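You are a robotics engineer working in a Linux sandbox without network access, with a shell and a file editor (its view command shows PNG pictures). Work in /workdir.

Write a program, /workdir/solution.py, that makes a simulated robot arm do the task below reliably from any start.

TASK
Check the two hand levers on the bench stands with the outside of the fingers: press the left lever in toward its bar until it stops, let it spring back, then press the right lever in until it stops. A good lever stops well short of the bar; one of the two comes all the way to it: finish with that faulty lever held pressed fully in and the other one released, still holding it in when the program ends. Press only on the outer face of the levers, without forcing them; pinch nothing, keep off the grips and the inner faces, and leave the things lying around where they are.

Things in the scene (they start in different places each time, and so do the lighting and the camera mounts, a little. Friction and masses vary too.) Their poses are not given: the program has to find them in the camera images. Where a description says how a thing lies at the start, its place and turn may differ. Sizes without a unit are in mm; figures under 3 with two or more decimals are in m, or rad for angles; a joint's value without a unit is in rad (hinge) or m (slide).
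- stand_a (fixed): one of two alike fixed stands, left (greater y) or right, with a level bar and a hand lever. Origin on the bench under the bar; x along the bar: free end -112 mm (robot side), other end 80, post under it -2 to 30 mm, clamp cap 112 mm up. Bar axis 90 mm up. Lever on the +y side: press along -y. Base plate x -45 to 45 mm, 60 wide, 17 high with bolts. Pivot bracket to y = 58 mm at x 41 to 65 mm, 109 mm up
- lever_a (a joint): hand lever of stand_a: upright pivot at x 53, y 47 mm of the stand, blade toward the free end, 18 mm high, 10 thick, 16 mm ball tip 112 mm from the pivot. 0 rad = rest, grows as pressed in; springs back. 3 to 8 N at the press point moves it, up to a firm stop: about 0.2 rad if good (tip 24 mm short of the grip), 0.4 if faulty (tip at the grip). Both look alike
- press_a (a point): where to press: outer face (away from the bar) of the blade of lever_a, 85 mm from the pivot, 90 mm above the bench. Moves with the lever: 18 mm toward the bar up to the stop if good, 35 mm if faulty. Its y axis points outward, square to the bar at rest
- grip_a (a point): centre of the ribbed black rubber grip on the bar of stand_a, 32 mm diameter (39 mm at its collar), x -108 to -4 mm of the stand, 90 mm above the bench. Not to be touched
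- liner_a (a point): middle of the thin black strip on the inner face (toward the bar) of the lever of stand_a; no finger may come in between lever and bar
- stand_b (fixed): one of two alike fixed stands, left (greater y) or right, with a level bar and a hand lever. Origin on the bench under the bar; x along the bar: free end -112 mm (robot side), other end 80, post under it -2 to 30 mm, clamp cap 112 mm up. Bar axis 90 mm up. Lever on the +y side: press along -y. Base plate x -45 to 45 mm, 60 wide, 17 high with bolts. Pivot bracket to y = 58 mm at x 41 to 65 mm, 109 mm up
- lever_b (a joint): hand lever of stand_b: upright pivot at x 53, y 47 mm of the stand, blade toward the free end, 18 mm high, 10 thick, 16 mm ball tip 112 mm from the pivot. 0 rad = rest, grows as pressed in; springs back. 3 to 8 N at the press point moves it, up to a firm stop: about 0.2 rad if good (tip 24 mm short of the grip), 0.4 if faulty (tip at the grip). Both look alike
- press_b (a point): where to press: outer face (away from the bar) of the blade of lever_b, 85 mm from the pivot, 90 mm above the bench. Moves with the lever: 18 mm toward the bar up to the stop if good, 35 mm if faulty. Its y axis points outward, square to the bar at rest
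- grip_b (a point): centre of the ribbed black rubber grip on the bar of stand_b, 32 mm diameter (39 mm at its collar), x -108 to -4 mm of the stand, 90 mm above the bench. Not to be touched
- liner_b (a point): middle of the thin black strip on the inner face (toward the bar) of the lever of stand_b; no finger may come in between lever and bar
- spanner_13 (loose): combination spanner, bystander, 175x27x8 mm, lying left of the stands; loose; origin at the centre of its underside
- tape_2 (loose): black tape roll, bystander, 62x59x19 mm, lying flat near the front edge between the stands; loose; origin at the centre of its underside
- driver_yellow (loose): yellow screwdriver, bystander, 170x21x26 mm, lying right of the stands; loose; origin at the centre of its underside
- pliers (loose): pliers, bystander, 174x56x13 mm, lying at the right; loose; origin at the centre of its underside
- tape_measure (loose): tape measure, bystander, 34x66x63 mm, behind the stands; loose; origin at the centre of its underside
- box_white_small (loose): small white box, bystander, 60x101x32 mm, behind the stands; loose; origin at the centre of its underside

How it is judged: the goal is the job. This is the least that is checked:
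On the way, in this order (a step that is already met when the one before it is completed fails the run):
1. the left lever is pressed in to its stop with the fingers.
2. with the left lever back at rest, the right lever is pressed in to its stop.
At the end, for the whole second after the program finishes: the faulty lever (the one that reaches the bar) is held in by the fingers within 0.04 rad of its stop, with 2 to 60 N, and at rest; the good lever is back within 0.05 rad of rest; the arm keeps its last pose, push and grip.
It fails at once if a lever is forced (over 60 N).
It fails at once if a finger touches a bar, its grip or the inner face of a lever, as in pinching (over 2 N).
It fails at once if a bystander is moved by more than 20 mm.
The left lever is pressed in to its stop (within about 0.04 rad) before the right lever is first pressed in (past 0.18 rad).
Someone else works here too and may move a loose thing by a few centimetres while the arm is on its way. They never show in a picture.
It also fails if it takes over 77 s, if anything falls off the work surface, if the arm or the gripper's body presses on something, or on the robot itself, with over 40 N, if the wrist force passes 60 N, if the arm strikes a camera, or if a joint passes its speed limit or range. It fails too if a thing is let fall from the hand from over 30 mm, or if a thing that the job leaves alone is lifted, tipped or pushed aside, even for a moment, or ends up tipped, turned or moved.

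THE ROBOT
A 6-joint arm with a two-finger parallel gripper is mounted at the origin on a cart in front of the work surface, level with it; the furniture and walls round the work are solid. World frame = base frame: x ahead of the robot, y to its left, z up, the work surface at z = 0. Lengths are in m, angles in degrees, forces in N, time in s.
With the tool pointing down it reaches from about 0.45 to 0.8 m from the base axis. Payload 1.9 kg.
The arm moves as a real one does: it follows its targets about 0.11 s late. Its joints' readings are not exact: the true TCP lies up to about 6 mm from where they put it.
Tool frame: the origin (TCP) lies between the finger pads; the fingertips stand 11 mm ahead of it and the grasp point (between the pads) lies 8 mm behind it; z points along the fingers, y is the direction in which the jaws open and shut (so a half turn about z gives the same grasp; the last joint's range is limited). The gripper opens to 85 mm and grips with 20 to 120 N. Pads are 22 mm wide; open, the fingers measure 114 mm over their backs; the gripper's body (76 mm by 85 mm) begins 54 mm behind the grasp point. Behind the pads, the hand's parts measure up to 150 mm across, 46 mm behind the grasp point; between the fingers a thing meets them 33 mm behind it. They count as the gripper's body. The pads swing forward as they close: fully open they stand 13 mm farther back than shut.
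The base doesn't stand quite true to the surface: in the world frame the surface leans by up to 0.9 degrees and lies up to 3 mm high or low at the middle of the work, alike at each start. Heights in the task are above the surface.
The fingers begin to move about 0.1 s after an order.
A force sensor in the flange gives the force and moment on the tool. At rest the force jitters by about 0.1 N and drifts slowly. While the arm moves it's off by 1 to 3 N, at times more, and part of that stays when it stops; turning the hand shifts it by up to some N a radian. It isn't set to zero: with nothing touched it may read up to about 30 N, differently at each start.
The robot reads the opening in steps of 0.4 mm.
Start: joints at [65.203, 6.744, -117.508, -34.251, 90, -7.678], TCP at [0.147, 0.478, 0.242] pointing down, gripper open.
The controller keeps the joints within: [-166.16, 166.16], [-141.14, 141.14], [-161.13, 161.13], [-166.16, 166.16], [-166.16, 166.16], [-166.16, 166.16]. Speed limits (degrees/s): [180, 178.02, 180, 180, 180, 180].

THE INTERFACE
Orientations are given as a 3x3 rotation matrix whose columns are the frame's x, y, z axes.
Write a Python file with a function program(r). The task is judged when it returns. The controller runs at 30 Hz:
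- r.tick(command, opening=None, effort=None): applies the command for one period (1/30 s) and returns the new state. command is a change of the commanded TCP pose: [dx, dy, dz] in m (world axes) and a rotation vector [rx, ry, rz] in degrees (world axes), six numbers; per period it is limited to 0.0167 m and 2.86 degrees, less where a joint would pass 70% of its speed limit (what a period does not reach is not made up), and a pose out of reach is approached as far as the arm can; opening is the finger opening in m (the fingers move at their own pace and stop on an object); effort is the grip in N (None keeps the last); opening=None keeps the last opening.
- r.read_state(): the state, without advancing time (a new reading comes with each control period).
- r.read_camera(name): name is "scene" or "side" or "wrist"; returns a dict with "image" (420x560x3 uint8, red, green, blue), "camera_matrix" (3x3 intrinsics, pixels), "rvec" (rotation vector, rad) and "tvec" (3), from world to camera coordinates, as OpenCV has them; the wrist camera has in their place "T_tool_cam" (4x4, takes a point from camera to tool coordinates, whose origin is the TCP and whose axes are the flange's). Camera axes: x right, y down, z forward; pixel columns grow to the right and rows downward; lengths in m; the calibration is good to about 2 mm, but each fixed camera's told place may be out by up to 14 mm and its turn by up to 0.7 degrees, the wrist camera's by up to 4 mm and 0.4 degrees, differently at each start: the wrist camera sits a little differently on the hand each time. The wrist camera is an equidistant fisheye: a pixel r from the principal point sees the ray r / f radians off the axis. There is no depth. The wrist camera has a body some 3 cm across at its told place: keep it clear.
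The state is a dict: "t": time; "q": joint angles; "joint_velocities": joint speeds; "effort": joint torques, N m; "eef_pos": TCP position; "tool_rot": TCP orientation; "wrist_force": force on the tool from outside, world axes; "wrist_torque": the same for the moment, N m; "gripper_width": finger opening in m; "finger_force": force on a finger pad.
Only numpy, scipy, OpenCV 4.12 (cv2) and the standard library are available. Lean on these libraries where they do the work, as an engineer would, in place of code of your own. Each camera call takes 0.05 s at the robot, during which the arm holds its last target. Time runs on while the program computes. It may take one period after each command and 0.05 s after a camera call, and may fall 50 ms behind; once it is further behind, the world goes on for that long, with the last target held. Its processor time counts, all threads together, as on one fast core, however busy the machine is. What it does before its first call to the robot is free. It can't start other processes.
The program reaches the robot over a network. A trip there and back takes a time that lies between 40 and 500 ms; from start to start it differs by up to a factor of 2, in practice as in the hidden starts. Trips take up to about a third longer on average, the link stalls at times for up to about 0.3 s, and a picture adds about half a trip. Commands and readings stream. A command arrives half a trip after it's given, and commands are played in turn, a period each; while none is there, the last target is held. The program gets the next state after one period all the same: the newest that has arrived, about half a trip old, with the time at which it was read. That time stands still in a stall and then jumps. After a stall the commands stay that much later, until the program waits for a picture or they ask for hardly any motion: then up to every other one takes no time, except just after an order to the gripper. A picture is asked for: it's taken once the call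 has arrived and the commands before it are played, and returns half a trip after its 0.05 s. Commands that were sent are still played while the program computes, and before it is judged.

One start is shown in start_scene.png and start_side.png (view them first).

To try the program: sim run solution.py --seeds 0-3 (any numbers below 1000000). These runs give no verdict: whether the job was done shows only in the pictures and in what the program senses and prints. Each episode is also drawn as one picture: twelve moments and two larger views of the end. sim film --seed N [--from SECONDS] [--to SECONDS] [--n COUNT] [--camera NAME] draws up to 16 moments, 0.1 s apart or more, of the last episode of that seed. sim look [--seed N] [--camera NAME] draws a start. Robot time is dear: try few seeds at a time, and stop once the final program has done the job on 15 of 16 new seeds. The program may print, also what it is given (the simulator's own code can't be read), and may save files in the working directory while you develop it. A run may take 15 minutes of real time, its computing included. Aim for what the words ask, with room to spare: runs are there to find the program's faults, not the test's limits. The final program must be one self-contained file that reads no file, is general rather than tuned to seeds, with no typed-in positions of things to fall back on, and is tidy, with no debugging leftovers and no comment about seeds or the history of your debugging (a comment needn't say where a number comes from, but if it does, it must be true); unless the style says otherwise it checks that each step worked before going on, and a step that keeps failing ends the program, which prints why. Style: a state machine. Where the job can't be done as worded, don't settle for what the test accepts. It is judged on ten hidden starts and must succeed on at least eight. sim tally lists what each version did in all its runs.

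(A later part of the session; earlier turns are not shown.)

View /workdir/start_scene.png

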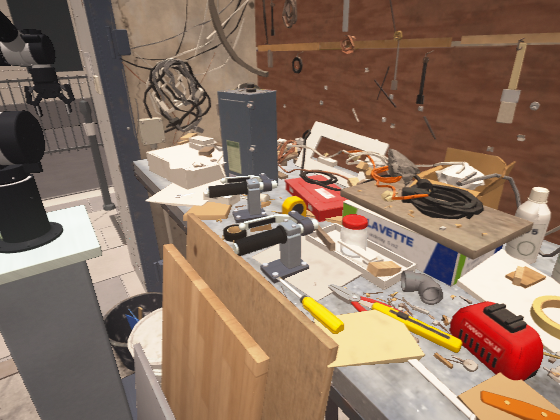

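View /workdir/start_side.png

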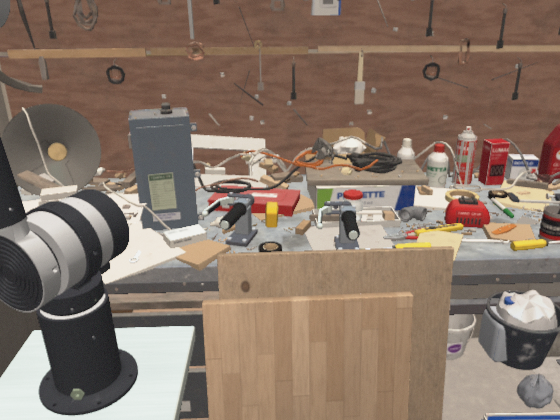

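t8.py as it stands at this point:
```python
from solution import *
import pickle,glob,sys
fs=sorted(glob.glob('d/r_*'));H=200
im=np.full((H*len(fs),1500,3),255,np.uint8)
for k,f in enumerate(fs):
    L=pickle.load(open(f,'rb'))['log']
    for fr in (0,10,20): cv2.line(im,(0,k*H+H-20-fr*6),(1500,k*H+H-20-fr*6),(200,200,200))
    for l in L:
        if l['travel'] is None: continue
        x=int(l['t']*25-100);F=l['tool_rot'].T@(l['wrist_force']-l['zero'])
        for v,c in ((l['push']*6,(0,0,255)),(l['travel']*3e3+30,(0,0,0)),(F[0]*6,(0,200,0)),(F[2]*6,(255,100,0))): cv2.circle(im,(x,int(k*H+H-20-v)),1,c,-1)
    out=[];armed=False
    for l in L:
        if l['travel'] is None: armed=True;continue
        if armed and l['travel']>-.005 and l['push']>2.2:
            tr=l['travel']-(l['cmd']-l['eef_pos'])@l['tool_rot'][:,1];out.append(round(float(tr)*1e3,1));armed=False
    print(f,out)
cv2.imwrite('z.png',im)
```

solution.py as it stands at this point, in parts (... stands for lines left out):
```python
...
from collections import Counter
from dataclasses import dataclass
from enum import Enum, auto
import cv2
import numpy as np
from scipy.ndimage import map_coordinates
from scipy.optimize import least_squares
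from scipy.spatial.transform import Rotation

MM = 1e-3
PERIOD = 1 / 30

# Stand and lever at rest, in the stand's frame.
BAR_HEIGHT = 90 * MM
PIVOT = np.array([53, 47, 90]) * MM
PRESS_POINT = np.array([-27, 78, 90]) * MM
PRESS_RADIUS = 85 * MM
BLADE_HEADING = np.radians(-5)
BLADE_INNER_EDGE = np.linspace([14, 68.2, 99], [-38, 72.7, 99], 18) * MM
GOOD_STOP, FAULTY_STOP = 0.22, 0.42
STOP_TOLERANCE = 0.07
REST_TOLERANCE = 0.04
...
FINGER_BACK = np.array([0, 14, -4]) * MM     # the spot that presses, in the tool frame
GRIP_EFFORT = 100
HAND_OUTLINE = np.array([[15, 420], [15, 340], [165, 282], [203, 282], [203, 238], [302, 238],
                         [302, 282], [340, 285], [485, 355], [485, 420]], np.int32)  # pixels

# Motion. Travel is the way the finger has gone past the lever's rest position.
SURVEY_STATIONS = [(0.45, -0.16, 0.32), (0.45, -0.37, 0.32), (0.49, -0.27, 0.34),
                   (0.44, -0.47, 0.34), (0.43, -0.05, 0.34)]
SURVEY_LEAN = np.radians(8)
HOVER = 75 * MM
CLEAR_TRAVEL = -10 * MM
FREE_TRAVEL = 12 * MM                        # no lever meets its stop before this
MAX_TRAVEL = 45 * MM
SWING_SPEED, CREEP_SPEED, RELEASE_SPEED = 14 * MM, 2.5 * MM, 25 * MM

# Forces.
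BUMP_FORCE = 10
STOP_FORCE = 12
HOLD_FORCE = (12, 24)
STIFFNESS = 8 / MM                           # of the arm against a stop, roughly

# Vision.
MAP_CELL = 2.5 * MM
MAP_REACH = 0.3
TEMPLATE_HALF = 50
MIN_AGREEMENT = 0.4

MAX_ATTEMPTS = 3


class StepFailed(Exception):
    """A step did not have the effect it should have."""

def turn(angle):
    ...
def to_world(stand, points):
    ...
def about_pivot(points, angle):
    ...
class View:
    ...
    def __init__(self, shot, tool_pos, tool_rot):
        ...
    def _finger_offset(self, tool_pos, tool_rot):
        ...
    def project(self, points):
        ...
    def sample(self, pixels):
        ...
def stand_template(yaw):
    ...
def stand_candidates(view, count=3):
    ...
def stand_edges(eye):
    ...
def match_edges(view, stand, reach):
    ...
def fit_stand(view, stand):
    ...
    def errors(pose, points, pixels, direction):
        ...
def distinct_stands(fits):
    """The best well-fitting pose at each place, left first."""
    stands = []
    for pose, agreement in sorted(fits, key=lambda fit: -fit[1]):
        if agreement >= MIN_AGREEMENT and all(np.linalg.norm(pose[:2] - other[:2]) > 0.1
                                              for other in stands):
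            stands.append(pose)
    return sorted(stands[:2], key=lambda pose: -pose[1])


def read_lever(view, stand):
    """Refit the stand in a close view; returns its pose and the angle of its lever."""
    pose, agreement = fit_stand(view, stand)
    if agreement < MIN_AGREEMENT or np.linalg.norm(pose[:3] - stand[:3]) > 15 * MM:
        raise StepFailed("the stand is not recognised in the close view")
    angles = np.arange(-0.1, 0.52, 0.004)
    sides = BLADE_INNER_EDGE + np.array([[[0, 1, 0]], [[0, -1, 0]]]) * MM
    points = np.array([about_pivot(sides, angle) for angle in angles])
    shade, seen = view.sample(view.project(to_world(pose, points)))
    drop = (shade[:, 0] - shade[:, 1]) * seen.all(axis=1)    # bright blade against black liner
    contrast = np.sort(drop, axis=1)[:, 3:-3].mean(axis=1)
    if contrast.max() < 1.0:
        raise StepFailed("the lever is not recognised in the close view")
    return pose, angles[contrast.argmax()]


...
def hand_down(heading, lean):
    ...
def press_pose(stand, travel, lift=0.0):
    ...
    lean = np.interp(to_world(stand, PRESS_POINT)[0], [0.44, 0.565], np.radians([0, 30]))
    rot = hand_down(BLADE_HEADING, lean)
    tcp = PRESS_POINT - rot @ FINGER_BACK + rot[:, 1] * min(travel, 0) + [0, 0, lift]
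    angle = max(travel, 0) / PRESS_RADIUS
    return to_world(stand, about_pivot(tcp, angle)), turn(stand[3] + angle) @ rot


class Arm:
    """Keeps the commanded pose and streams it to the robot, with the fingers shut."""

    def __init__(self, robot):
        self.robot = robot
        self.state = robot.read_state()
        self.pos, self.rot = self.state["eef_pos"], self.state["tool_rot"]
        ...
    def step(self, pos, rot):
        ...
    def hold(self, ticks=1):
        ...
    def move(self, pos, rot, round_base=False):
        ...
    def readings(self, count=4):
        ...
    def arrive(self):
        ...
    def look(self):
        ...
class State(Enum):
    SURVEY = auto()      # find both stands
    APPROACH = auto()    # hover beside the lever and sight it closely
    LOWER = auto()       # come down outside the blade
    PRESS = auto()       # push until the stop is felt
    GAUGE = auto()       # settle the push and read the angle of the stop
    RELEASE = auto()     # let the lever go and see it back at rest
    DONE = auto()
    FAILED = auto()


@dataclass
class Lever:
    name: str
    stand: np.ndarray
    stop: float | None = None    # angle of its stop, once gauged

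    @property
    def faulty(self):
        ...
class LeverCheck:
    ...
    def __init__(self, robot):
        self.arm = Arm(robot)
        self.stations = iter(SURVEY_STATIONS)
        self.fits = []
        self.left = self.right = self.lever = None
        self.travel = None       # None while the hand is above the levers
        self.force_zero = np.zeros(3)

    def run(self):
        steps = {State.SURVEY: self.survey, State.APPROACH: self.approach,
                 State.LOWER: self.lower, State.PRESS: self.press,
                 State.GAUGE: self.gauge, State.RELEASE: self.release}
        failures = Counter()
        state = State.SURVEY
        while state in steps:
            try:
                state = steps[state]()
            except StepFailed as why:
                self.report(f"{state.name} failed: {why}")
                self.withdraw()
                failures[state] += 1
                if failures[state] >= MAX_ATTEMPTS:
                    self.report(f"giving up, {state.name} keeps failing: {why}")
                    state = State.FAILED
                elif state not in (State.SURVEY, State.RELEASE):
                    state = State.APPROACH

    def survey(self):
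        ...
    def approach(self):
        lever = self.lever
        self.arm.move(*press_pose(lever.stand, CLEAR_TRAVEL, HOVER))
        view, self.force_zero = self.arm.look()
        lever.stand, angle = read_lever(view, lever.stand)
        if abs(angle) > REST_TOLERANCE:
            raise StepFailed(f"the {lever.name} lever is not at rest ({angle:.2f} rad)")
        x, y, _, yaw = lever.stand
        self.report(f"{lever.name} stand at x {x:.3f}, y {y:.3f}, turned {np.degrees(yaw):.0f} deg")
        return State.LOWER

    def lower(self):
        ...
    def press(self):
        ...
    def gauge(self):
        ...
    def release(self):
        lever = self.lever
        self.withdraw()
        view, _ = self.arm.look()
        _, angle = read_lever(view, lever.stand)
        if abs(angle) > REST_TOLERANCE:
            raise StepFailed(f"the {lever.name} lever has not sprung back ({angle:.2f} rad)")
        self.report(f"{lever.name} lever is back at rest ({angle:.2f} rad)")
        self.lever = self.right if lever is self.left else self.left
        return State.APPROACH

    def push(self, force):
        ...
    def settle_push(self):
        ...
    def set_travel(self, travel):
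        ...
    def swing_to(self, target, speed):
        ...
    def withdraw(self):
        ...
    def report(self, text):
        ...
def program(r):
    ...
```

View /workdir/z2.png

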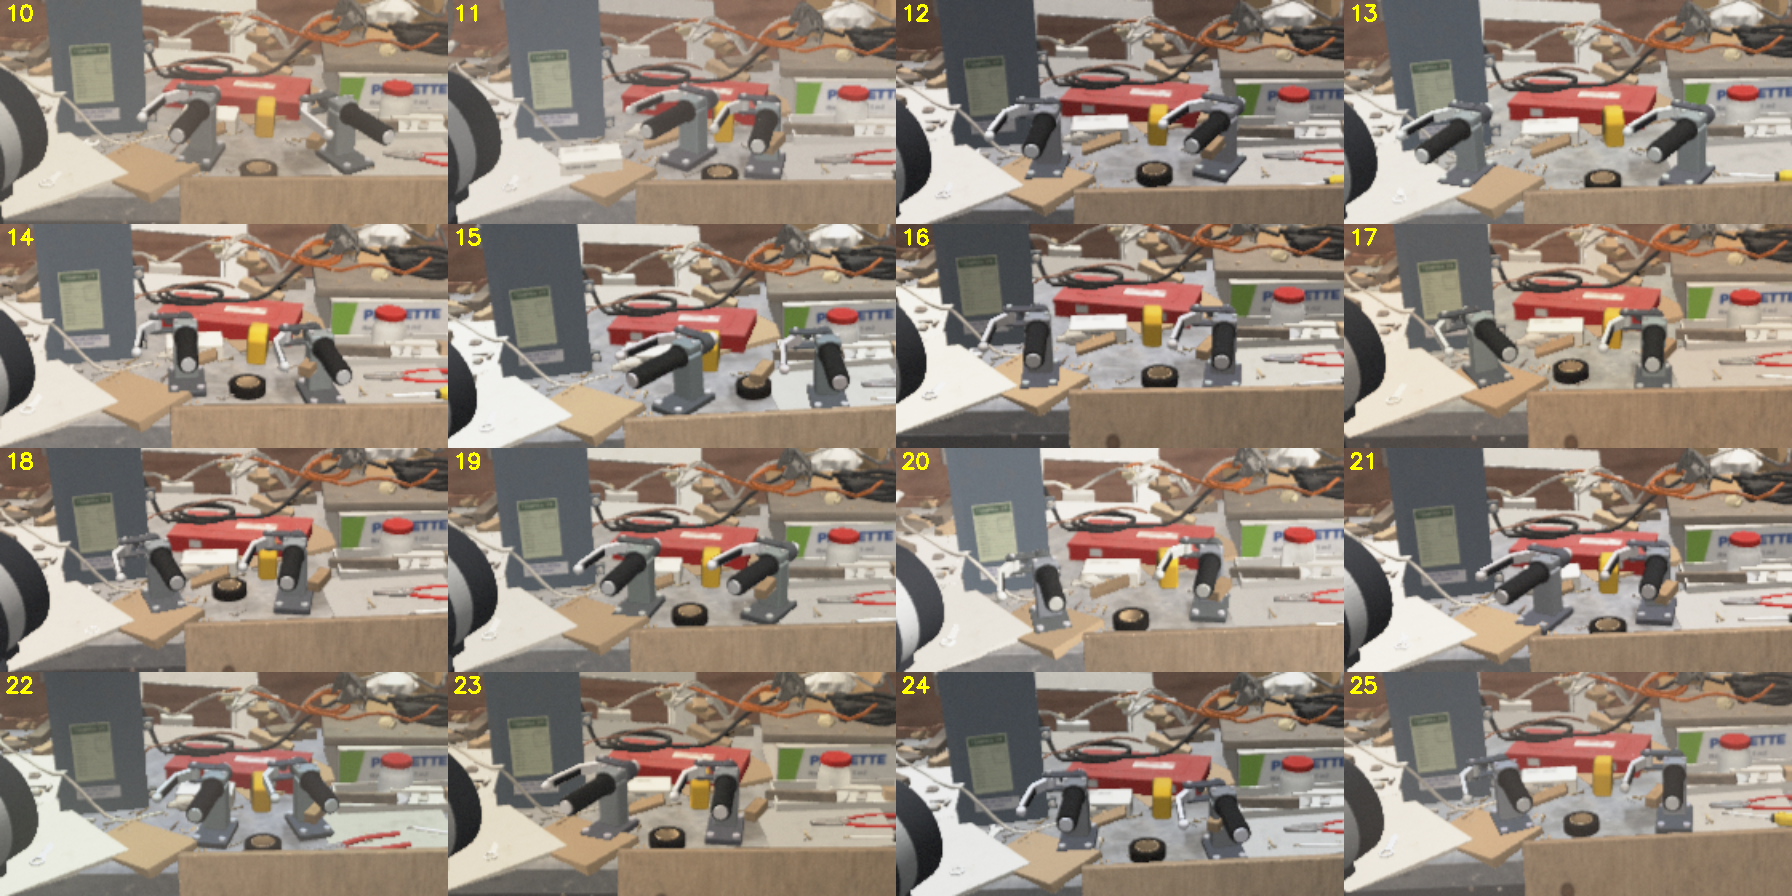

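```bash
cd /workdir; mkdir -p d/old; mv d/r_* d/old; cat solution.py dev_tail.py > dev.py; sim run dev.py --seeds 11,13,17,23; python3 t8.py; cat > t9.py <<'E'
from solution import *
import pickle,glob
rows=[]
for f in sorted(glob.glob('d/r_*')):
    d=pickle.load(open(f,'rb'));S=[c['image'][...,::-1] for i,c in d['shots']]
    rows.append(np.hstack([cv2.resize(S[k],None,fx=.7,fy=.7,interpolation=cv2.INTER_AREA) for k in (0,2,3,5,6)]))
cv2.imwrite('z2.png',np.vstack(rows))
E
python3 t9.py
```

View /workdir/z2.png

View /workdir/z.png

```text
seed 11: ran (36.07 s, 0.05 s of it while the program computed)
  peaks (forces smoothed over 0.04 s; joint_speed as a share of its limit): {'wrist_N': 18.36, 'joint_speed': 0.47}
  printed:
      7.9 s  left stand at x 0.537, y -0.257, turned -33 deg
     15.6 s  left lever stops at 0.25 rad under 13 N: good
     18.5 s  left lever is back at rest (0.01 rad)
     20.3 s  right stand at x 0.503, y -0.390, turned -10 deg
     33.2 s  right lever stops at 0.42 rad under 14 N: faulty
     33.2 s  done, holding the faulty right lever in
    after: push 14.4 fits [0.91, 0.12, 0.31, 0.95, 0.93, 0.2]
seed 13: ran (50.93 s, 0.05 s of it while the program computed)
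  peaks (forces smoothed over 0.04 s; joint_speed as a share of its limit): {'wrist_N': 17.26, 'joint_speed': 0.32}
  printed:
      8.4 s  left stand at x 0.505, y -0.083, turned -22 deg
     22.2 s  left lever stops at 0.43 rad under 14 N: faulty
     25.7 s  left lever is back at rest (0.00 rad)
     28.2 s  right stand at x 0.480, y -0.440, turned -31 deg
     35.5 s  right lever stops at 0.24 rad under 13 N: good
     38.3 s  right lever is back at rest (0.00 rad)
     40.9 s  left stand at x 0.505, y -0.083, turned -22 deg
     48.0 s  left lever stops at 0.43 rad under 14 N: faulty
     48.0 s  done, holding the faulty left lever in
    after: push 13.9 fits [0.92, 0.08, 0.11, 0.93, 0.2, 0.15]
seed 17: ran (33.86 s, 0.07 s of it while the program computed)
  peaks (forces smoothed over 0.04 s; joint_speed as a share of its limit): {'wrist_N': 17.57, 'joint_speed': 0.28}
  printed:
      8.2 s  left stand at x 0.503, y -0.108, turned 29 deg
     14.0 s  left lever stops at 0.22 rad under 15 N: good
     16.7 s  left lever is back at rest (-0.00 rad)
     18.8 s  right stand at x 0.475, y -0.382, turned -3 deg
     30.9 s  right lever stops at 0.41 rad under 17 N: faulty
     30.9 s  done, holding the faulty right lever in
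    after: push 16.7 fits [0.85, 0.23, 0.08, 0.82, 0.12, 0.19]
seed 23: ran (33.99 s, 0.05 s of it while the program computed)
  peaks (forces smoothed over 0.04 s; joint_speed as a share of its limit): {'wrist_N': 17.65, 'joint_speed': 0.45}
  printed:
      5.6 s  left stand at x 0.512, y -0.158, turned -28 deg
     13.4 s  left lever stops at 0.24 rad under 15 N: good
     16.3 s  left lever is back at rest (0.01 rad)
     18.2 s  right stand at x 0.510, y -0.351, turned -5 deg
     31.1 s  right lever stops at 0.42 rad under 15 N: faulty
     31.1 s  done, holding the faulty right lever in
    after: push 14.6 fits [0.9, 0.84, 0.26]
seed 11 drawn, picture: /workdir/pics/film_11_11.png
seed 13 drawn, picture: /workdir/pics/film_11_13.png
seed 17 drawn, picture: /workdir/pics/film_11_17.png
seed 23 drawn, picture: /workdir/pics/film_11_23.png
4 run
d/r_0.503_-0.108.pkl [-1.0, -1.0]
d/r_0.505_-0.083.pkl [0.2, -0.0, 0.1]
d/r_0.512_-0.158.pkl [1.1, -0.7]
d/r_0.537_-0.257.pkl [1.3, -1.1]
Traceback (most recent call last):
  File "/workdir/t9.py", line 6, in <module>
    rows.append(np.hstack([cv2.resize(S[k],None,fx=.7,fy=.7,interpolation=cv2.INTER_AREA) for k in (0,2,3,5,6)]))
                                      ~^^^
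IndexError: list index out of range
```

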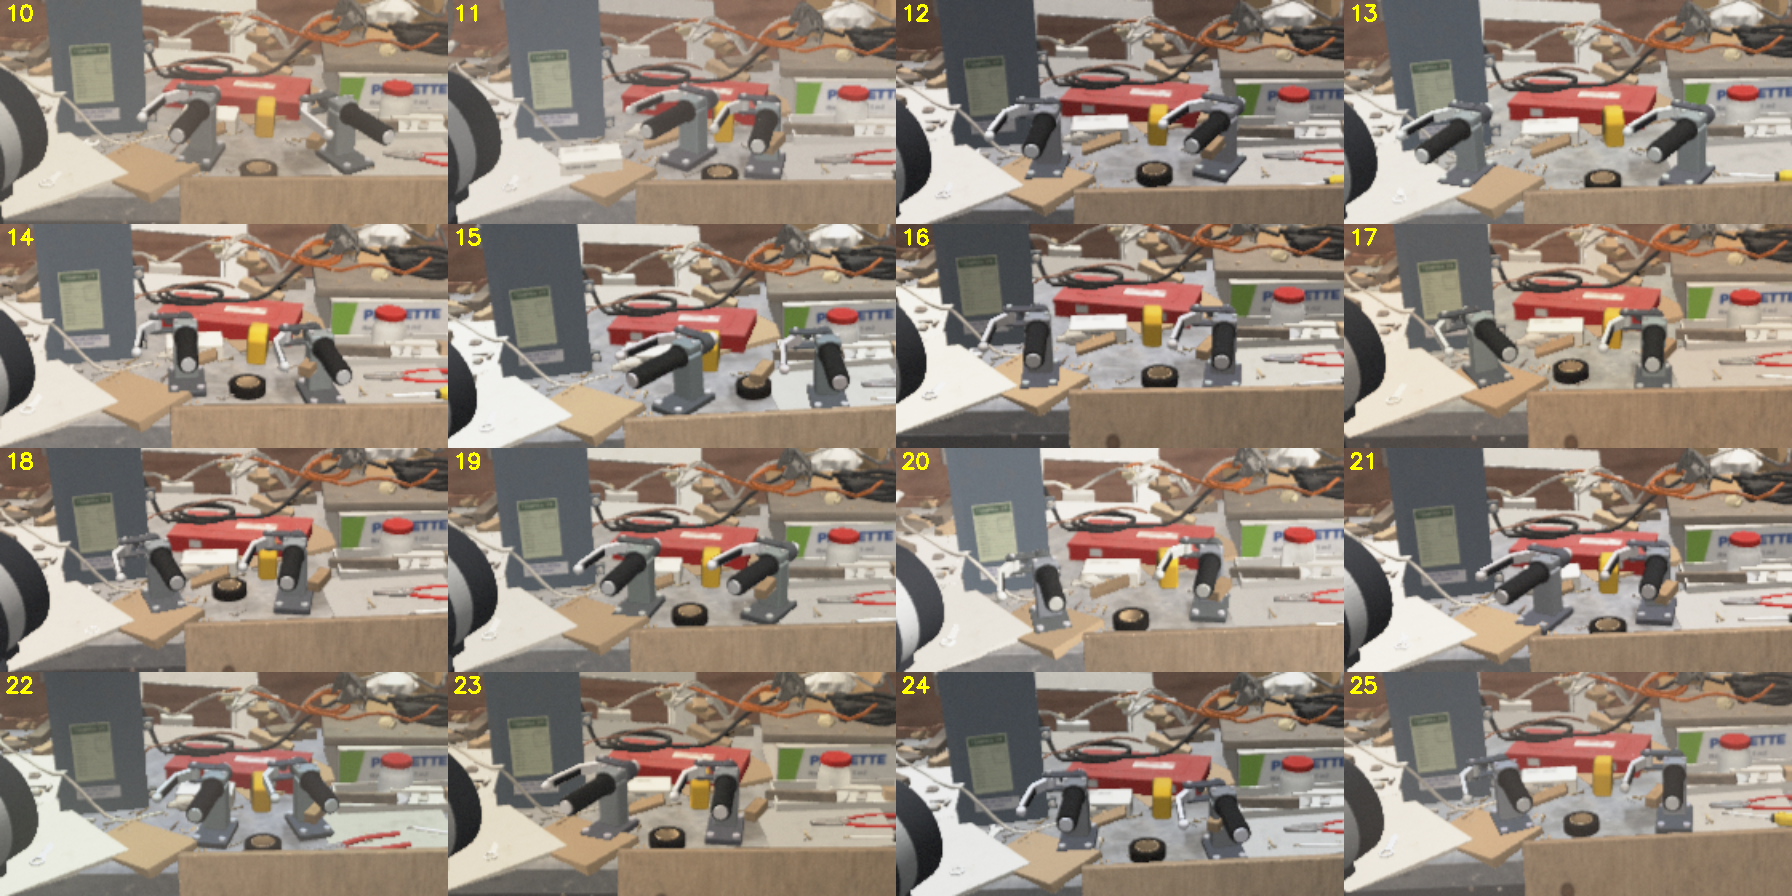

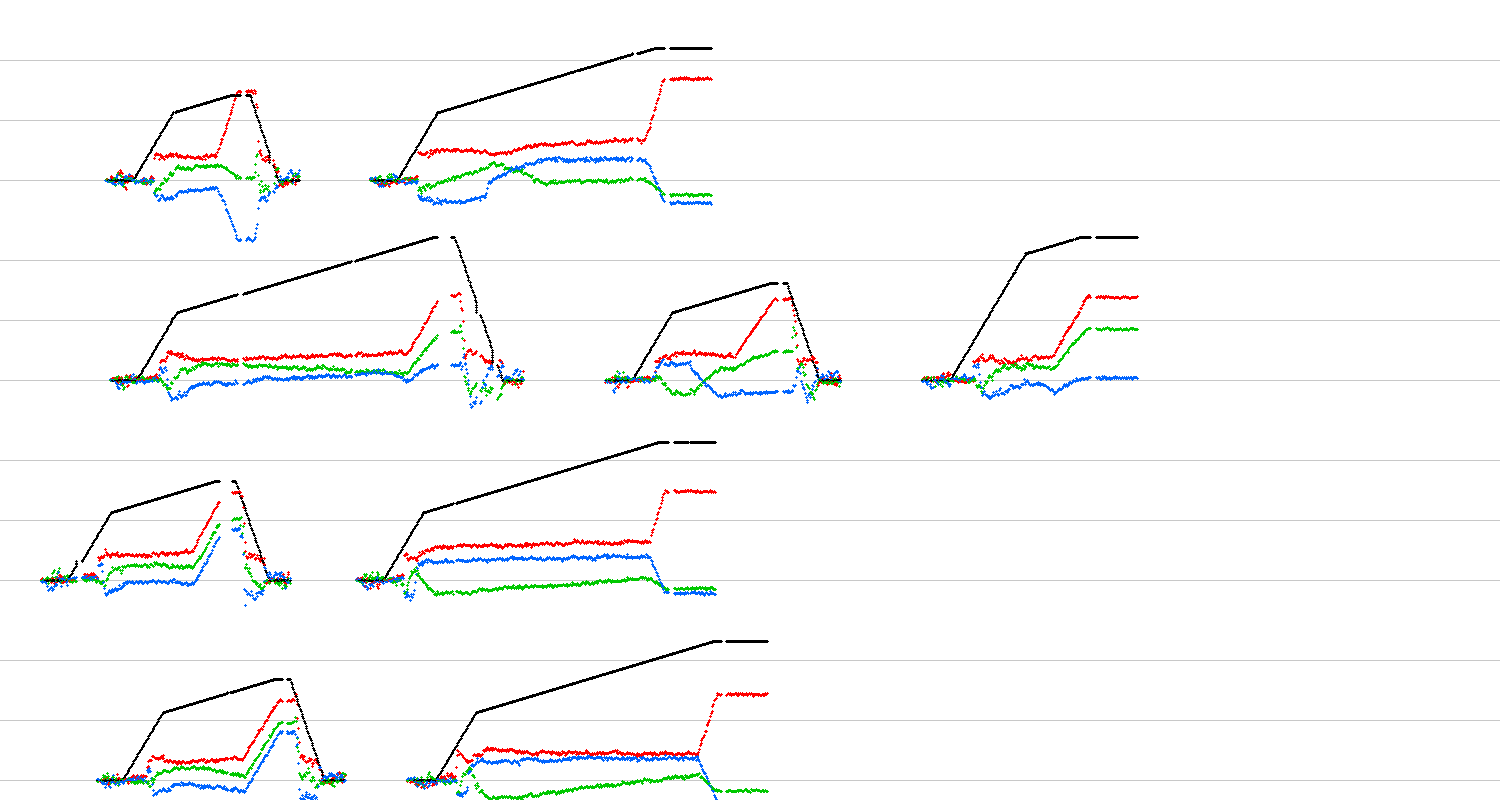

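```bash
cd /workdir; python3 - <<'E'
s=open('solution.py').read()
def rep(a,b):
    global s
    assert a in s,a
    s=s.replace(a,b)
rep("CLEAR_TRAVEL = -10 * MM\n","STANDOFF = (3 * MM, 10 * MM)                 # least and usual gap to the blade on the way down\n")
rep("MIN_AGREEMENT = 0.4\n","SURVEY_AGREEMENT, CLOSE_AGREEMENT = 0.55, 0.4   # share of a stand's edges that must fit\n")
rep("""agreement >= MIN_AGREEMENT and all(np.linalg.norm(pose[:2] - other[:2]) > 0.1
                                              for other in stands):""","""agreement >= SURVEY_AGREEMENT and all(np.linalg.norm(pose[:2] - other[:2]) > 0.07
                                                 for other in stands):""")
rep("agreement < MIN_AGREEMENT","agreement < CLOSE_AGREEMENT")
rep("PIVOT = np.array","BAR_ENDS = (-112 * MM, 80 * MM)\nBAR_HALF_WIDTH = 20 * MM                     # with its collar and clamp\nPIVOT = np.array")
rep("class Arm:",'''def standoff(stand, neighbour):
    """Gap to leave to the blade on the way down: half the room, if the other stand is near."""
    thickness = 2 * FINGER_BACK[1]
    corners = to_world(stand, PRESS_POINT + [[-15 * MM, thickness, 0], [15 * MM, thickness, 0]])
    x, y, _ = ((corners - neighbour[:3]) @ turn(neighbour[3])).T
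    room = np.hypot(x - np.clip(x, *BAR_ENDS), y).min() - BAR_HALF_WIDTH
    return np.clip(room / 2, *STANDOFF)


class Arm:''')
rep("press_pose(lever.stand, CLEAR_TRAVEL, HOVER)","press_pose(lever.stand, self.clear_travel, HOVER)")
rep("CLEAR_TRAVEL","self.clear_travel")
rep("        self.lever = self.right if lever is self.left else self.left\n","        self.lever = self.other\n")
rep("    def run(self):",'''    @property
    def other(self):
        return self.right if self.lever is self.left else self.left

    @property
    def clear_travel(self):
        return -standoff(self.lever.stand, self.other.stand)

    def run(self):''')
rep("@dataclass\n","@dataclass(eq=False)\n")
open('solution.py','w').write(s)
E
python3 -c "
from solution import *
print(standoff(np.array([.503,-.39,0,-.175]),np.array([.537,-.257,0,-.576])),standoff(np.array([.537,-.257,0,-.576]),np.array([.503,-.39,0,-.175])))"
sim film --seed 11 --from 21 --to 33 --n 6 --camera wrist; sim run solution.py --seeds 100-103
```

```text
0.008576014431372672 0.01
picture: /workdir/pics/part_1_11.png
seed 100: ran (35.14 s, 0.05 s of it while the program computed)
  peaks (forces smoothed over 0.04 s; joint_speed as a share of its limit): {'wrist_N': 18.42, 'joint_speed': 0.28}
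  printed:
      8.2 s  left stand at x 0.497, y -0.103, turned 4 deg
     15.3 s  left lever stops at 0.22 rad under 14 N: good
     18.1 s  left lever is back at rest (-0.00 rad)
     20.3 s  right stand at x 0.542, y -0.388, turned 0 deg
     33.8 s  right lever stops at 0.42 rad under 16 N: faulty
     33.8 s  done, holding the faulty right lever in
seed 101: ran (48.17 s)
  peaks (forces smoothed over 0.04 s; joint_speed as a share of its limit): {'wrist_N': 16.23, 'joint_speed': 0.34}
  printed:
      8.1 s  left stand at x 0.518, y -0.153, turned -18 deg
     21.9 s  left lever stops at 0.43 rad under 13 N: faulty
     25.4 s  left lever is back at rest (0.00 rad)
     27.8 s  right stand at x 0.481, y -0.492, turned -8 deg
     34.4 s  right lever stops at 0.22 rad under 15 N: good
     37.1 s  right lever is back at rest (0.00 rad)
     39.6 s  left stand at x 0.518, y -0.154, turned -18 deg
     46.8 s  left lever stops at 0.42 rad under 13 N: faulty
     46.8 s  done, holding the faulty left lever in
seed 102: ran (32.86 s, 0.05 s of it while the program computed)
  peaks (forces smoothed over 0.04 s; joint_speed as a share of its limit): {'wrist_N': 16.21, 'joint_speed': 0.46}
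  printed:
      8.0 s  left stand at x 0.612, y -0.239, turned 1 deg
     14.8 s  left lever stops at 0.24 rad under 14 N: good
     17.6 s  left lever is back at rest (0.01 rad)
     19.5 s  right stand at x 0.474, y -0.375, turned -6 deg
     31.4 s  right lever stops at 0.42 rad under 15 N: faulty
     31.4 s  done, holding the faulty right lever in
seed 103: ran (46.21 s, 0.05 s of it while the program computed)
  peaks (forces smoothed over 0.04 s; joint_speed as a share of its limit): {'wrist_N': 19.05, 'joint_speed': 0.3}
  printed:
      8.1 s  left stand at x 0.524, y -0.218, turned 3 deg
     21.6 s  left lever stops at 0.43 rad under 16 N: faulty
     25.1 s  left lever is back at rest (0.00 rad)
     27.0 s  right stand at x 0.529, y -0.431, turned 11 deg
     33.3 s  right lever stops at 0.23 rad under 16 N: good
     36.0 s  right lever is back at rest (0.00 rad)
     38.0 s  left stand at x 0.525, y -0.219, turned 2 deg
     44.8 s  left lever stops at 0.43 rad under 14 N: faulty
     44.8 s  done, holding the faulty left lever in
seed 100 drawn, picture: /workdir/pics/film_15_100.png
seed 101 drawn, picture: /workdir/pics/film_15_101.png
seed 102 drawn, picture: /workdir/pics/film_15_102.png
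seed 103 drawn, picture: /workdir/pics/film_15_103.png
4 run
```

View /workdir/pics/part_1_11.png

View /workdir/pics/film_15_102.png

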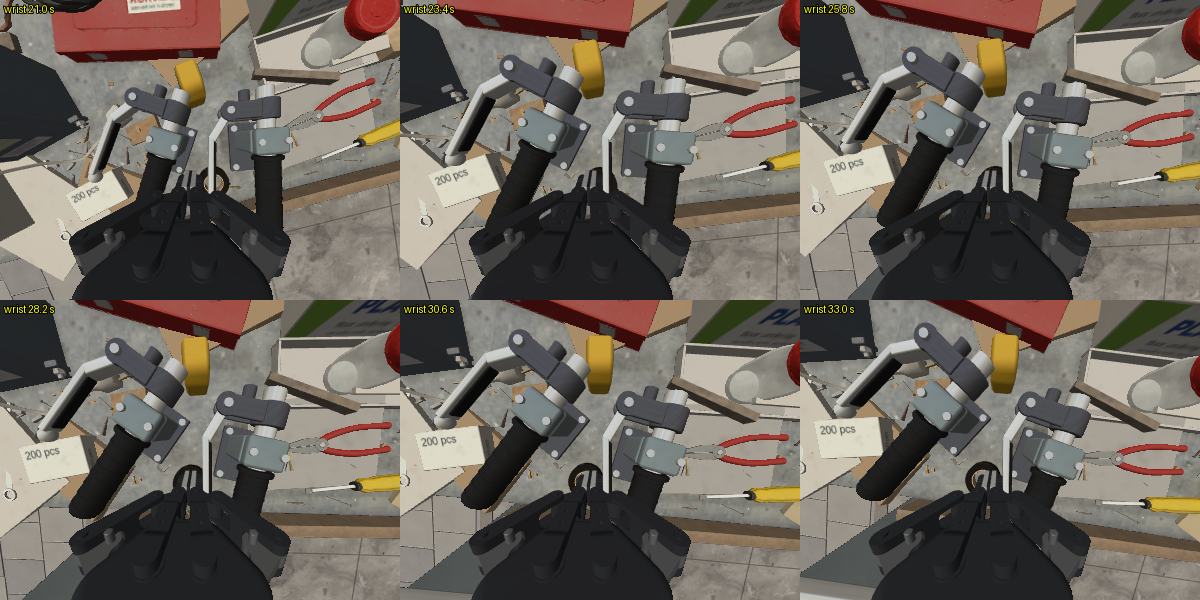

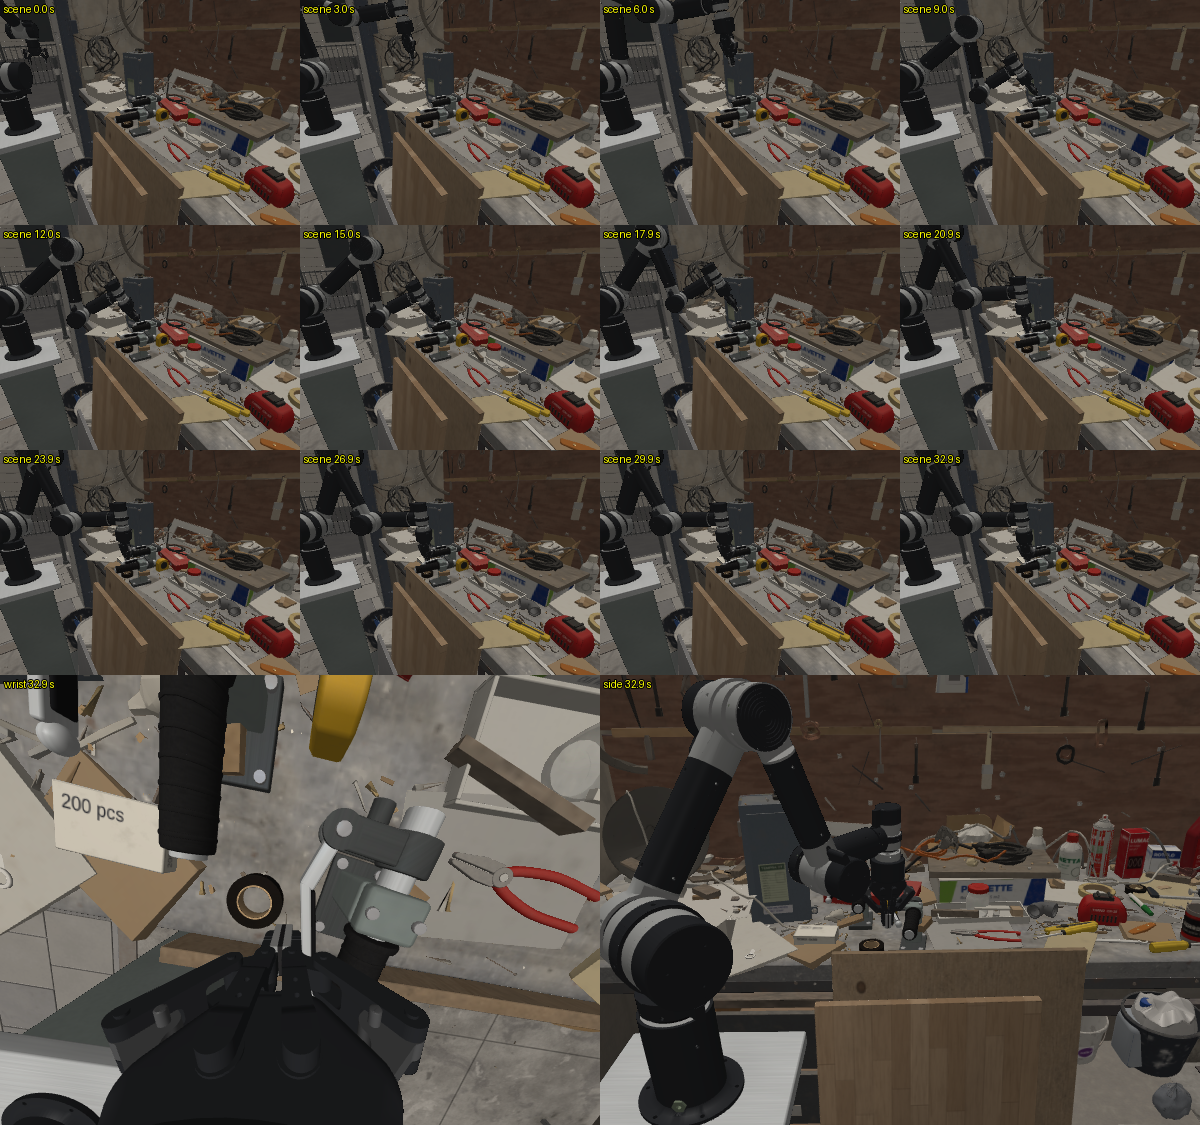

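```bash
cd /workdir; sim run solution.py --seeds 104-109 | grep -v -e drawn -e printed
```

```text
seed 104: ran (34.07 s, 0.05 s of it while the program computed)
  peaks (forces smoothed over 0.04 s; joint_speed as a share of its limit): {'wrist_N': 16.03, 'joint_speed': 0.28}
      8.1 s  left stand at x 0.498, y -0.117, turned -8 deg
     15.0 s  left lever stops at 0.22 rad under 13 N: good
     17.7 s  left lever is back at rest (-0.01 rad)
     19.9 s  right stand at x 0.513, y -0.380, turned 4 deg
     32.7 s  right lever stops at 0.41 rad under 15 N: faulty
     32.7 s  done, holding the faulty right lever in
seed 105: ran (30.66 s, 0.05 s of it while the program computed)
  peaks (forces smoothed over 0.04 s; joint_speed as a share of its limit): {'wrist_N': 20.82, 'joint_speed': 0.28}
      5.6 s  left stand at x 0.491, y -0.143, turned 4 deg
     12.1 s  left lever stops at 0.22 rad under 14 N: good
     14.8 s  left lever is back at rest (-0.00 rad)
     16.8 s  right stand at x 0.509, y -0.351, turned 17 deg
     29.3 s  right lever stops at 0.42 rad under 18 N: faulty
     29.3 s  done, holding the faulty right lever in
seed 106: ran (47.14 s, 0.05 s of it while the program computed)
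  peaks (forces smoothed over 0.04 s; joint_speed as a share of its limit): {'wrist_N': 16.51, 'joint_speed': 0.28}
      8.3 s  left stand at x 0.478, y -0.130, turned -13 deg
     21.4 s  left lever stops at 0.41 rad under 14 N: faulty
     24.8 s  left lever is back at rest (0.00 rad)
     27.0 s  right stand at x 0.534, y -0.429, turned -0 deg
     33.5 s  right lever stops at 0.22 rad under 15 N: good
     36.2 s  right lever is back at rest (0.00 rad)
     38.5 s  left stand at x 0.478, y -0.130, turned -13 deg
     45.8 s  left lever stops at 0.41 rad under 14 N: faulty
     45.8 s  done, holding the faulty left lever in
seed 107: ran (33.52 s, 0.05 s of it while the program computed)
  peaks (forces smoothed over 0.04 s; joint_speed as a share of its limit): {'wrist_N': 19.15, 'joint_speed': 0.36}
      8.1 s  left stand at x 0.525, y -0.200, turned 4 deg
     14.9 s  left lever stops at 0.24 rad under 14 N: good
     17.7 s  left lever is back at rest (0.00 rad)
     19.7 s  right stand at x 0.558, y -0.404, turned 36 deg
     32.1 s  right lever stops at 0.42 rad under 18 N: faulty
     32.1 s  done, holding the faulty right lever in
seed 108: ran (34.81 s, 0.06 s of it while the program computed)
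  peaks (forces smoothed over 0.04 s; joint_speed as a share of its limit): {'wrist_N': 16.99, 'joint_speed': 0.4}
      7.8 s  left stand at x 0.515, y -0.238, turned -23 deg
     15.5 s  left lever stops at 0.24 rad under 13 N: good
     18.3 s  left lever is back at rest (0.00 rad)
     20.6 s  right stand at x 0.506, y -0.404, turned 31 deg
     33.4 s  right lever stops at 0.41 rad under 18 N: faulty
     33.4 s  done, holding the faulty right lever in
seed 109: ran (45.41 s)
  peaks (forces smoothed over 0.04 s; joint_speed as a share of its limit): {'wrist_N': 17.53, 'joint_speed': 0.28}
      8.0 s  left stand at x 0.525, y -0.195, turned 16 deg
     20.8 s  left lever stops at 0.42 rad under 16 N: faulty
     24.1 s  left lever is back at rest (0.00 rad)
     26.0 s  right stand at x 0.553, y -0.388, turned -8 deg
     32.8 s  right lever stops at 0.24 rad under 14 N: good
     35.5 s  right lever is back at rest (0.01 rad)
     37.5 s  left stand at x 0.525, y -0.196, turned 16 deg
     44.0 s  left lever stops at 0.42 rad under 16 N: faulty
     44.0 s  done, holding the faulty left lever in
6 run
```

```bash
cd /workdir; sim run solution.py --seeds 110-115 | grep -v -e drawn -e printed; sim tally; python3 -c "
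import cv2,numpy as np,glob
im=[]
for s in range(100,116):
    a=cv2.imread(glob.glob(f'pics/film_*_{s}.png')[-1])[675:,:600]
    im.append(cv2.putText(cv2.resize(a,None,fx=.75,fy=.75,interpolation=cv2.INTER_AREA),str(s),(5,40),0,.7,(0,255,255),2))
cv2.imwrite('z2.png',np.vstack([np.hstack(im[i:i+4]) for i in range(0,16,4)]))"
```

View /workdir/z2.png

```text
seed 110: ran (47.99 s, 0.05 s of it while the program computed)
  peaks (forces smoothed over 0.04 s; joint_speed as a share of its limit): {'wrist_N': 19.14, 'joint_speed': 0.28}
      8.1 s  left stand at x 0.500, y -0.193, turned -3 deg
     21.8 s  left lever stops at 0.42 rad under 15 N: faulty
     25.2 s  left lever is back at rest (0.00 rad)
     27.2 s  right stand at x 0.507, y -0.391, turned 1 deg
     34.2 s  right lever stops at 0.22 rad under 15 N: good
     37.0 s  right lever is back at rest (0.00 rad)
     38.9 s  left stand at x 0.500, y -0.194, turned -3 deg
     46.6 s  left lever stops at 0.42 rad under 15 N: faulty
     46.6 s  done, holding the faulty left lever in
seed 111: ran (33.91 s)
  peaks (forces smoothed over 0.04 s; joint_speed as a share of its limit): {'wrist_N': 19.14, 'joint_speed': 0.28}
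      8.0 s  left stand at x 0.468, y -0.186, turned 12 deg
     14.8 s  left lever stops at 0.22 rad under 15 N: good
     17.6 s  left lever is back at rest (0.00 rad)
     19.8 s  right stand at x 0.513, y -0.428, turned 25 deg
     32.5 s  right lever stops at 0.42 rad under 18 N: faulty
     32.5 s  done, holding the faulty right lever in
seed 112: ran (33.62 s)
  peaks (forces smoothed over 0.04 s; joint_speed as a share of its limit): {'wrist_N': 19.69, 'joint_speed': 0.28}
      8.0 s  left stand at x 0.475, y -0.175, turned -13 deg
     14.7 s  left lever stops at 0.23 rad under 13 N: good
     17.5 s  left lever is back at rest (0.00 rad)
     19.7 s  right stand at x 0.484, y -0.434, turned 0 deg
     32.2 s  right lever stops at 0.43 rad under 17 N: faulty
     32.2 s  done, holding the faulty right lever in
seed 113: ran (33.0 s, 0.11 s of it while the program computed)
  peaks (forces smoothed over 0.04 s; joint_speed as a share of its limit): {'wrist_N': 17.24, 'joint_speed': 0.28}
      8.1 s  left stand at x 0.505, y -0.128, turned 25 deg
     13.6 s  left lever stops at 0.22 rad under 13 N: good
     16.3 s  left lever is back at rest (-0.00 rad)
     18.6 s  right stand at x 0.512, y -0.403, turned -27 deg
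     31.6 s  right lever stops at 0.43 rad under 14 N: faulty
     31.6 s  done, holding the faulty right lever in
seed 114: ran (46.34 s, 0.05 s of it while the program computed)
  peaks (forces smoothed over 0.04 s; joint_speed as a share of its limit): {'wrist_N': 16.42, 'joint_speed': 0.28}
      8.0 s  left stand at x 0.476, y -0.138, turned 9 deg
     20.8 s  left lever stops at 0.42 rad under 14 N: faulty
     24.2 s  left lever is back at rest (-0.00 rad)
     26.6 s  right stand at x 0.481, y -0.442, turned -8 deg
     33.0 s  right lever stops at 0.23 rad under 15 N: good
     35.7 s  right lever is back at rest (0.00 rad)
     37.9 s  left stand at x 0.476, y -0.138, turned 9 deg
     45.0 s  left lever stops at 0.42 rad under 14 N: faulty
     45.0 s  done, holding the faulty left lever in
seed 115: ran (46.04 s)
  peaks (forces smoothed over 0.04 s; joint_speed as a share of its limit): {'wrist_N': 18.13, 'joint_speed': 0.3}
      8.1 s  left stand at x 0.484, y -0.157, turned -3 deg
     21.1 s  left lever stops at 0.41 rad under 14 N: faulty
     24.5 s  left lever is back at rest (0.00 rad)
     26.8 s  right stand at x 0.503, y -0.434, turned 20 deg
     32.5 s  right lever stops at 0.23 rad under 16 N: good
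     35.2 s  right lever is back at rest (0.00 rad)
     37.5 s  left stand at x 0.484, y -0.157, turned -3 deg
     44.6 s  left lever stops at 0.41 rad under 14 N: faulty
     44.6 s  done, holding the faulty left lever in
6 run
version 1, p0.py: 1 runs, on seeds 0; peak wrist force 0 N, highest fall 0 mm, largest shift of a thing to be left alone 0 mm
version 2, p1.py: 1 runs, on seeds 2; peak wrist force 2 N, highest fall 0 mm, largest shift of a thing to be left alone 0 mm
version 3, p2.py: 1 runs, on seeds 2; peak wrist force 29 N, highest fall 0 mm, largest shift of a thing to be left alone 0 mm
version 4, dev.py: 4 runs, on seeds 0-3; peak wrist force 20 N, highest fall 0 mm, largest shift of a thing to be left alone 0 mm
version 5, dev.py: 4 runs, on seeds 11,13,17,23; peak wrist force 18 N, highest fall 0 mm, largest shift of a thing to be left alone 0 mm
version 6, solution.py as it stands: 16 runs, on seeds 100-115; peak wrist force 21 N, highest fall 0 mm, largest shift of a thing to be left alone 0 mm
```

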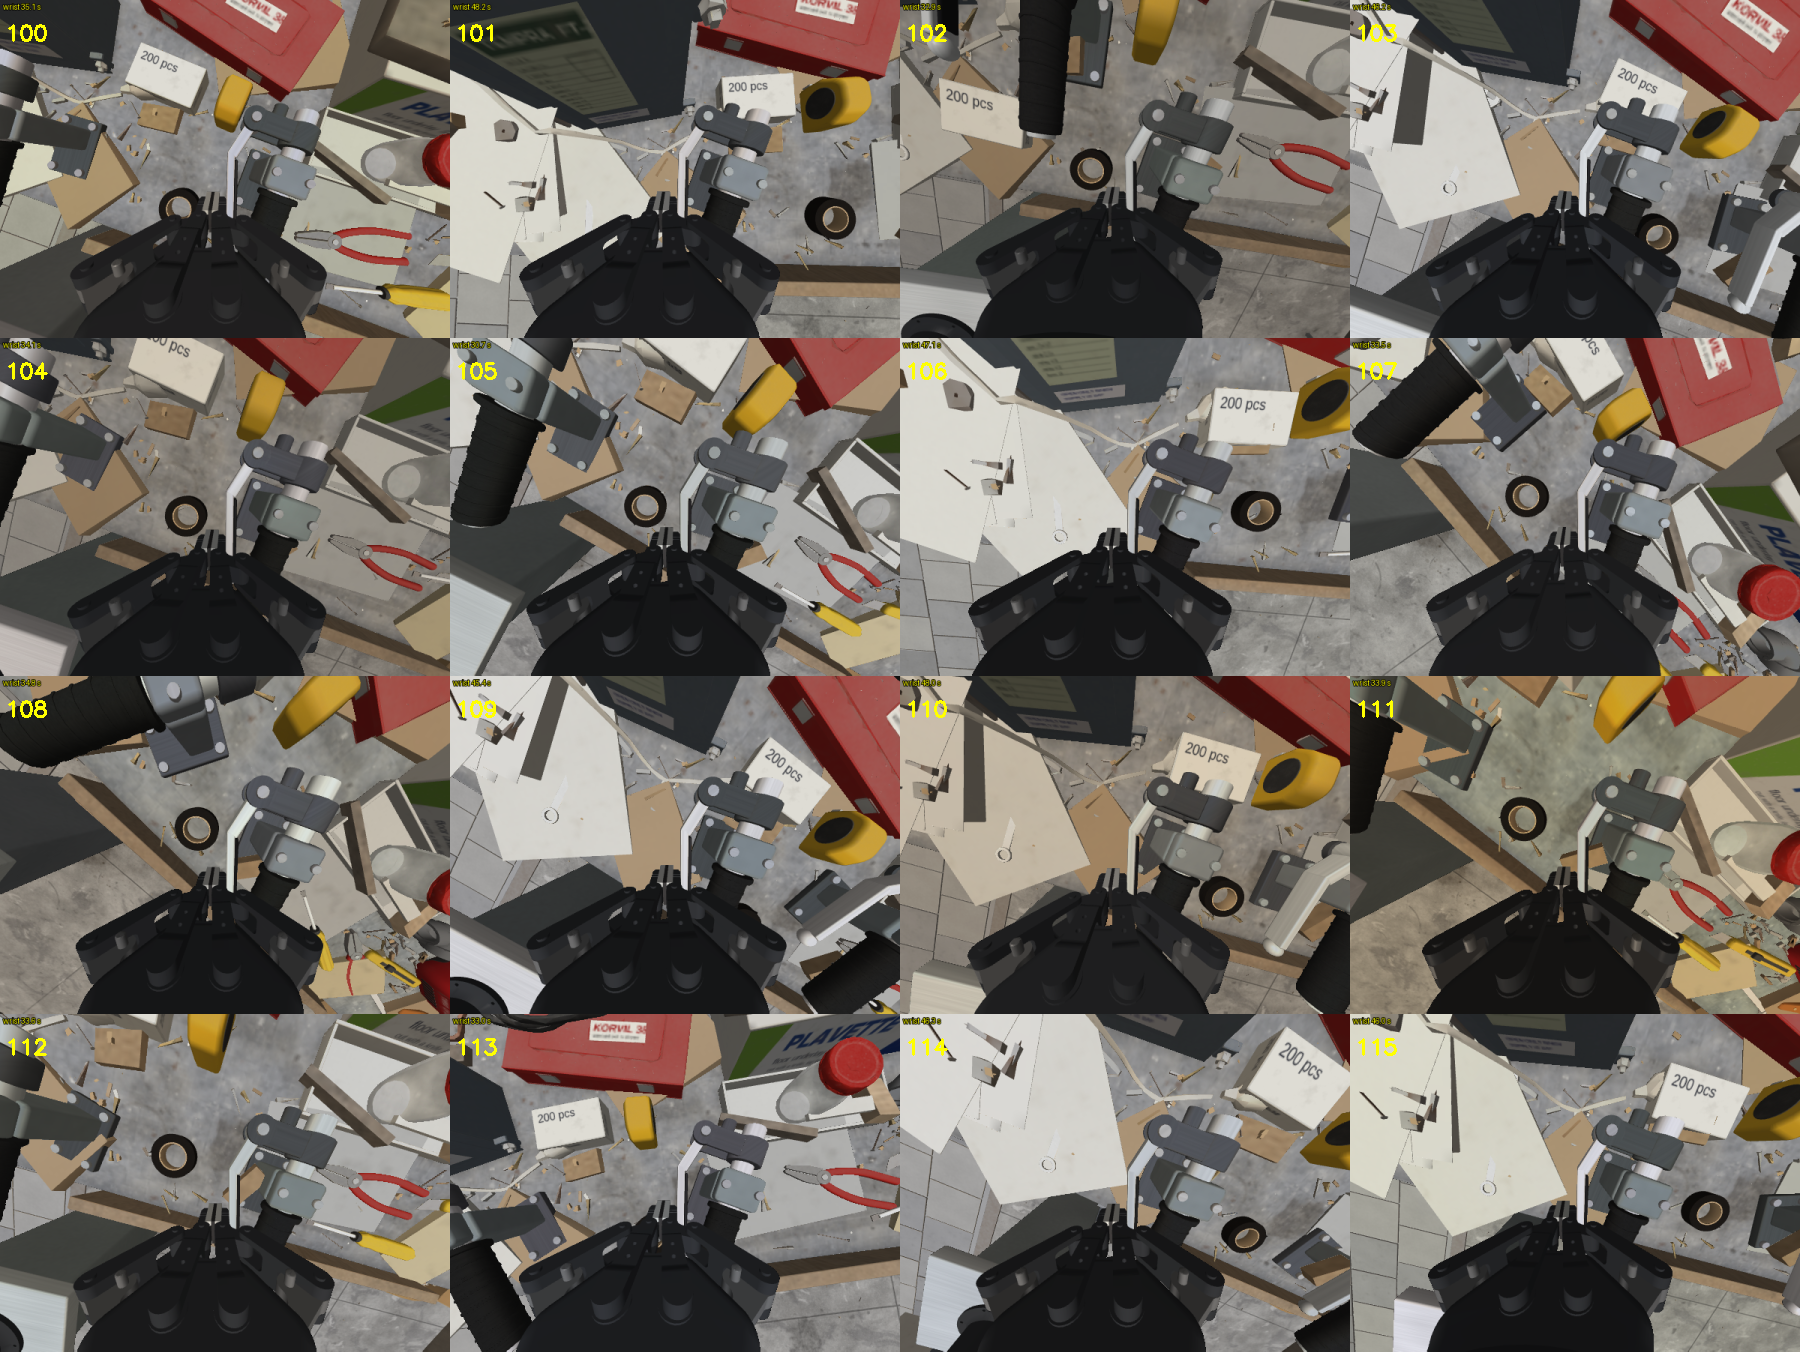

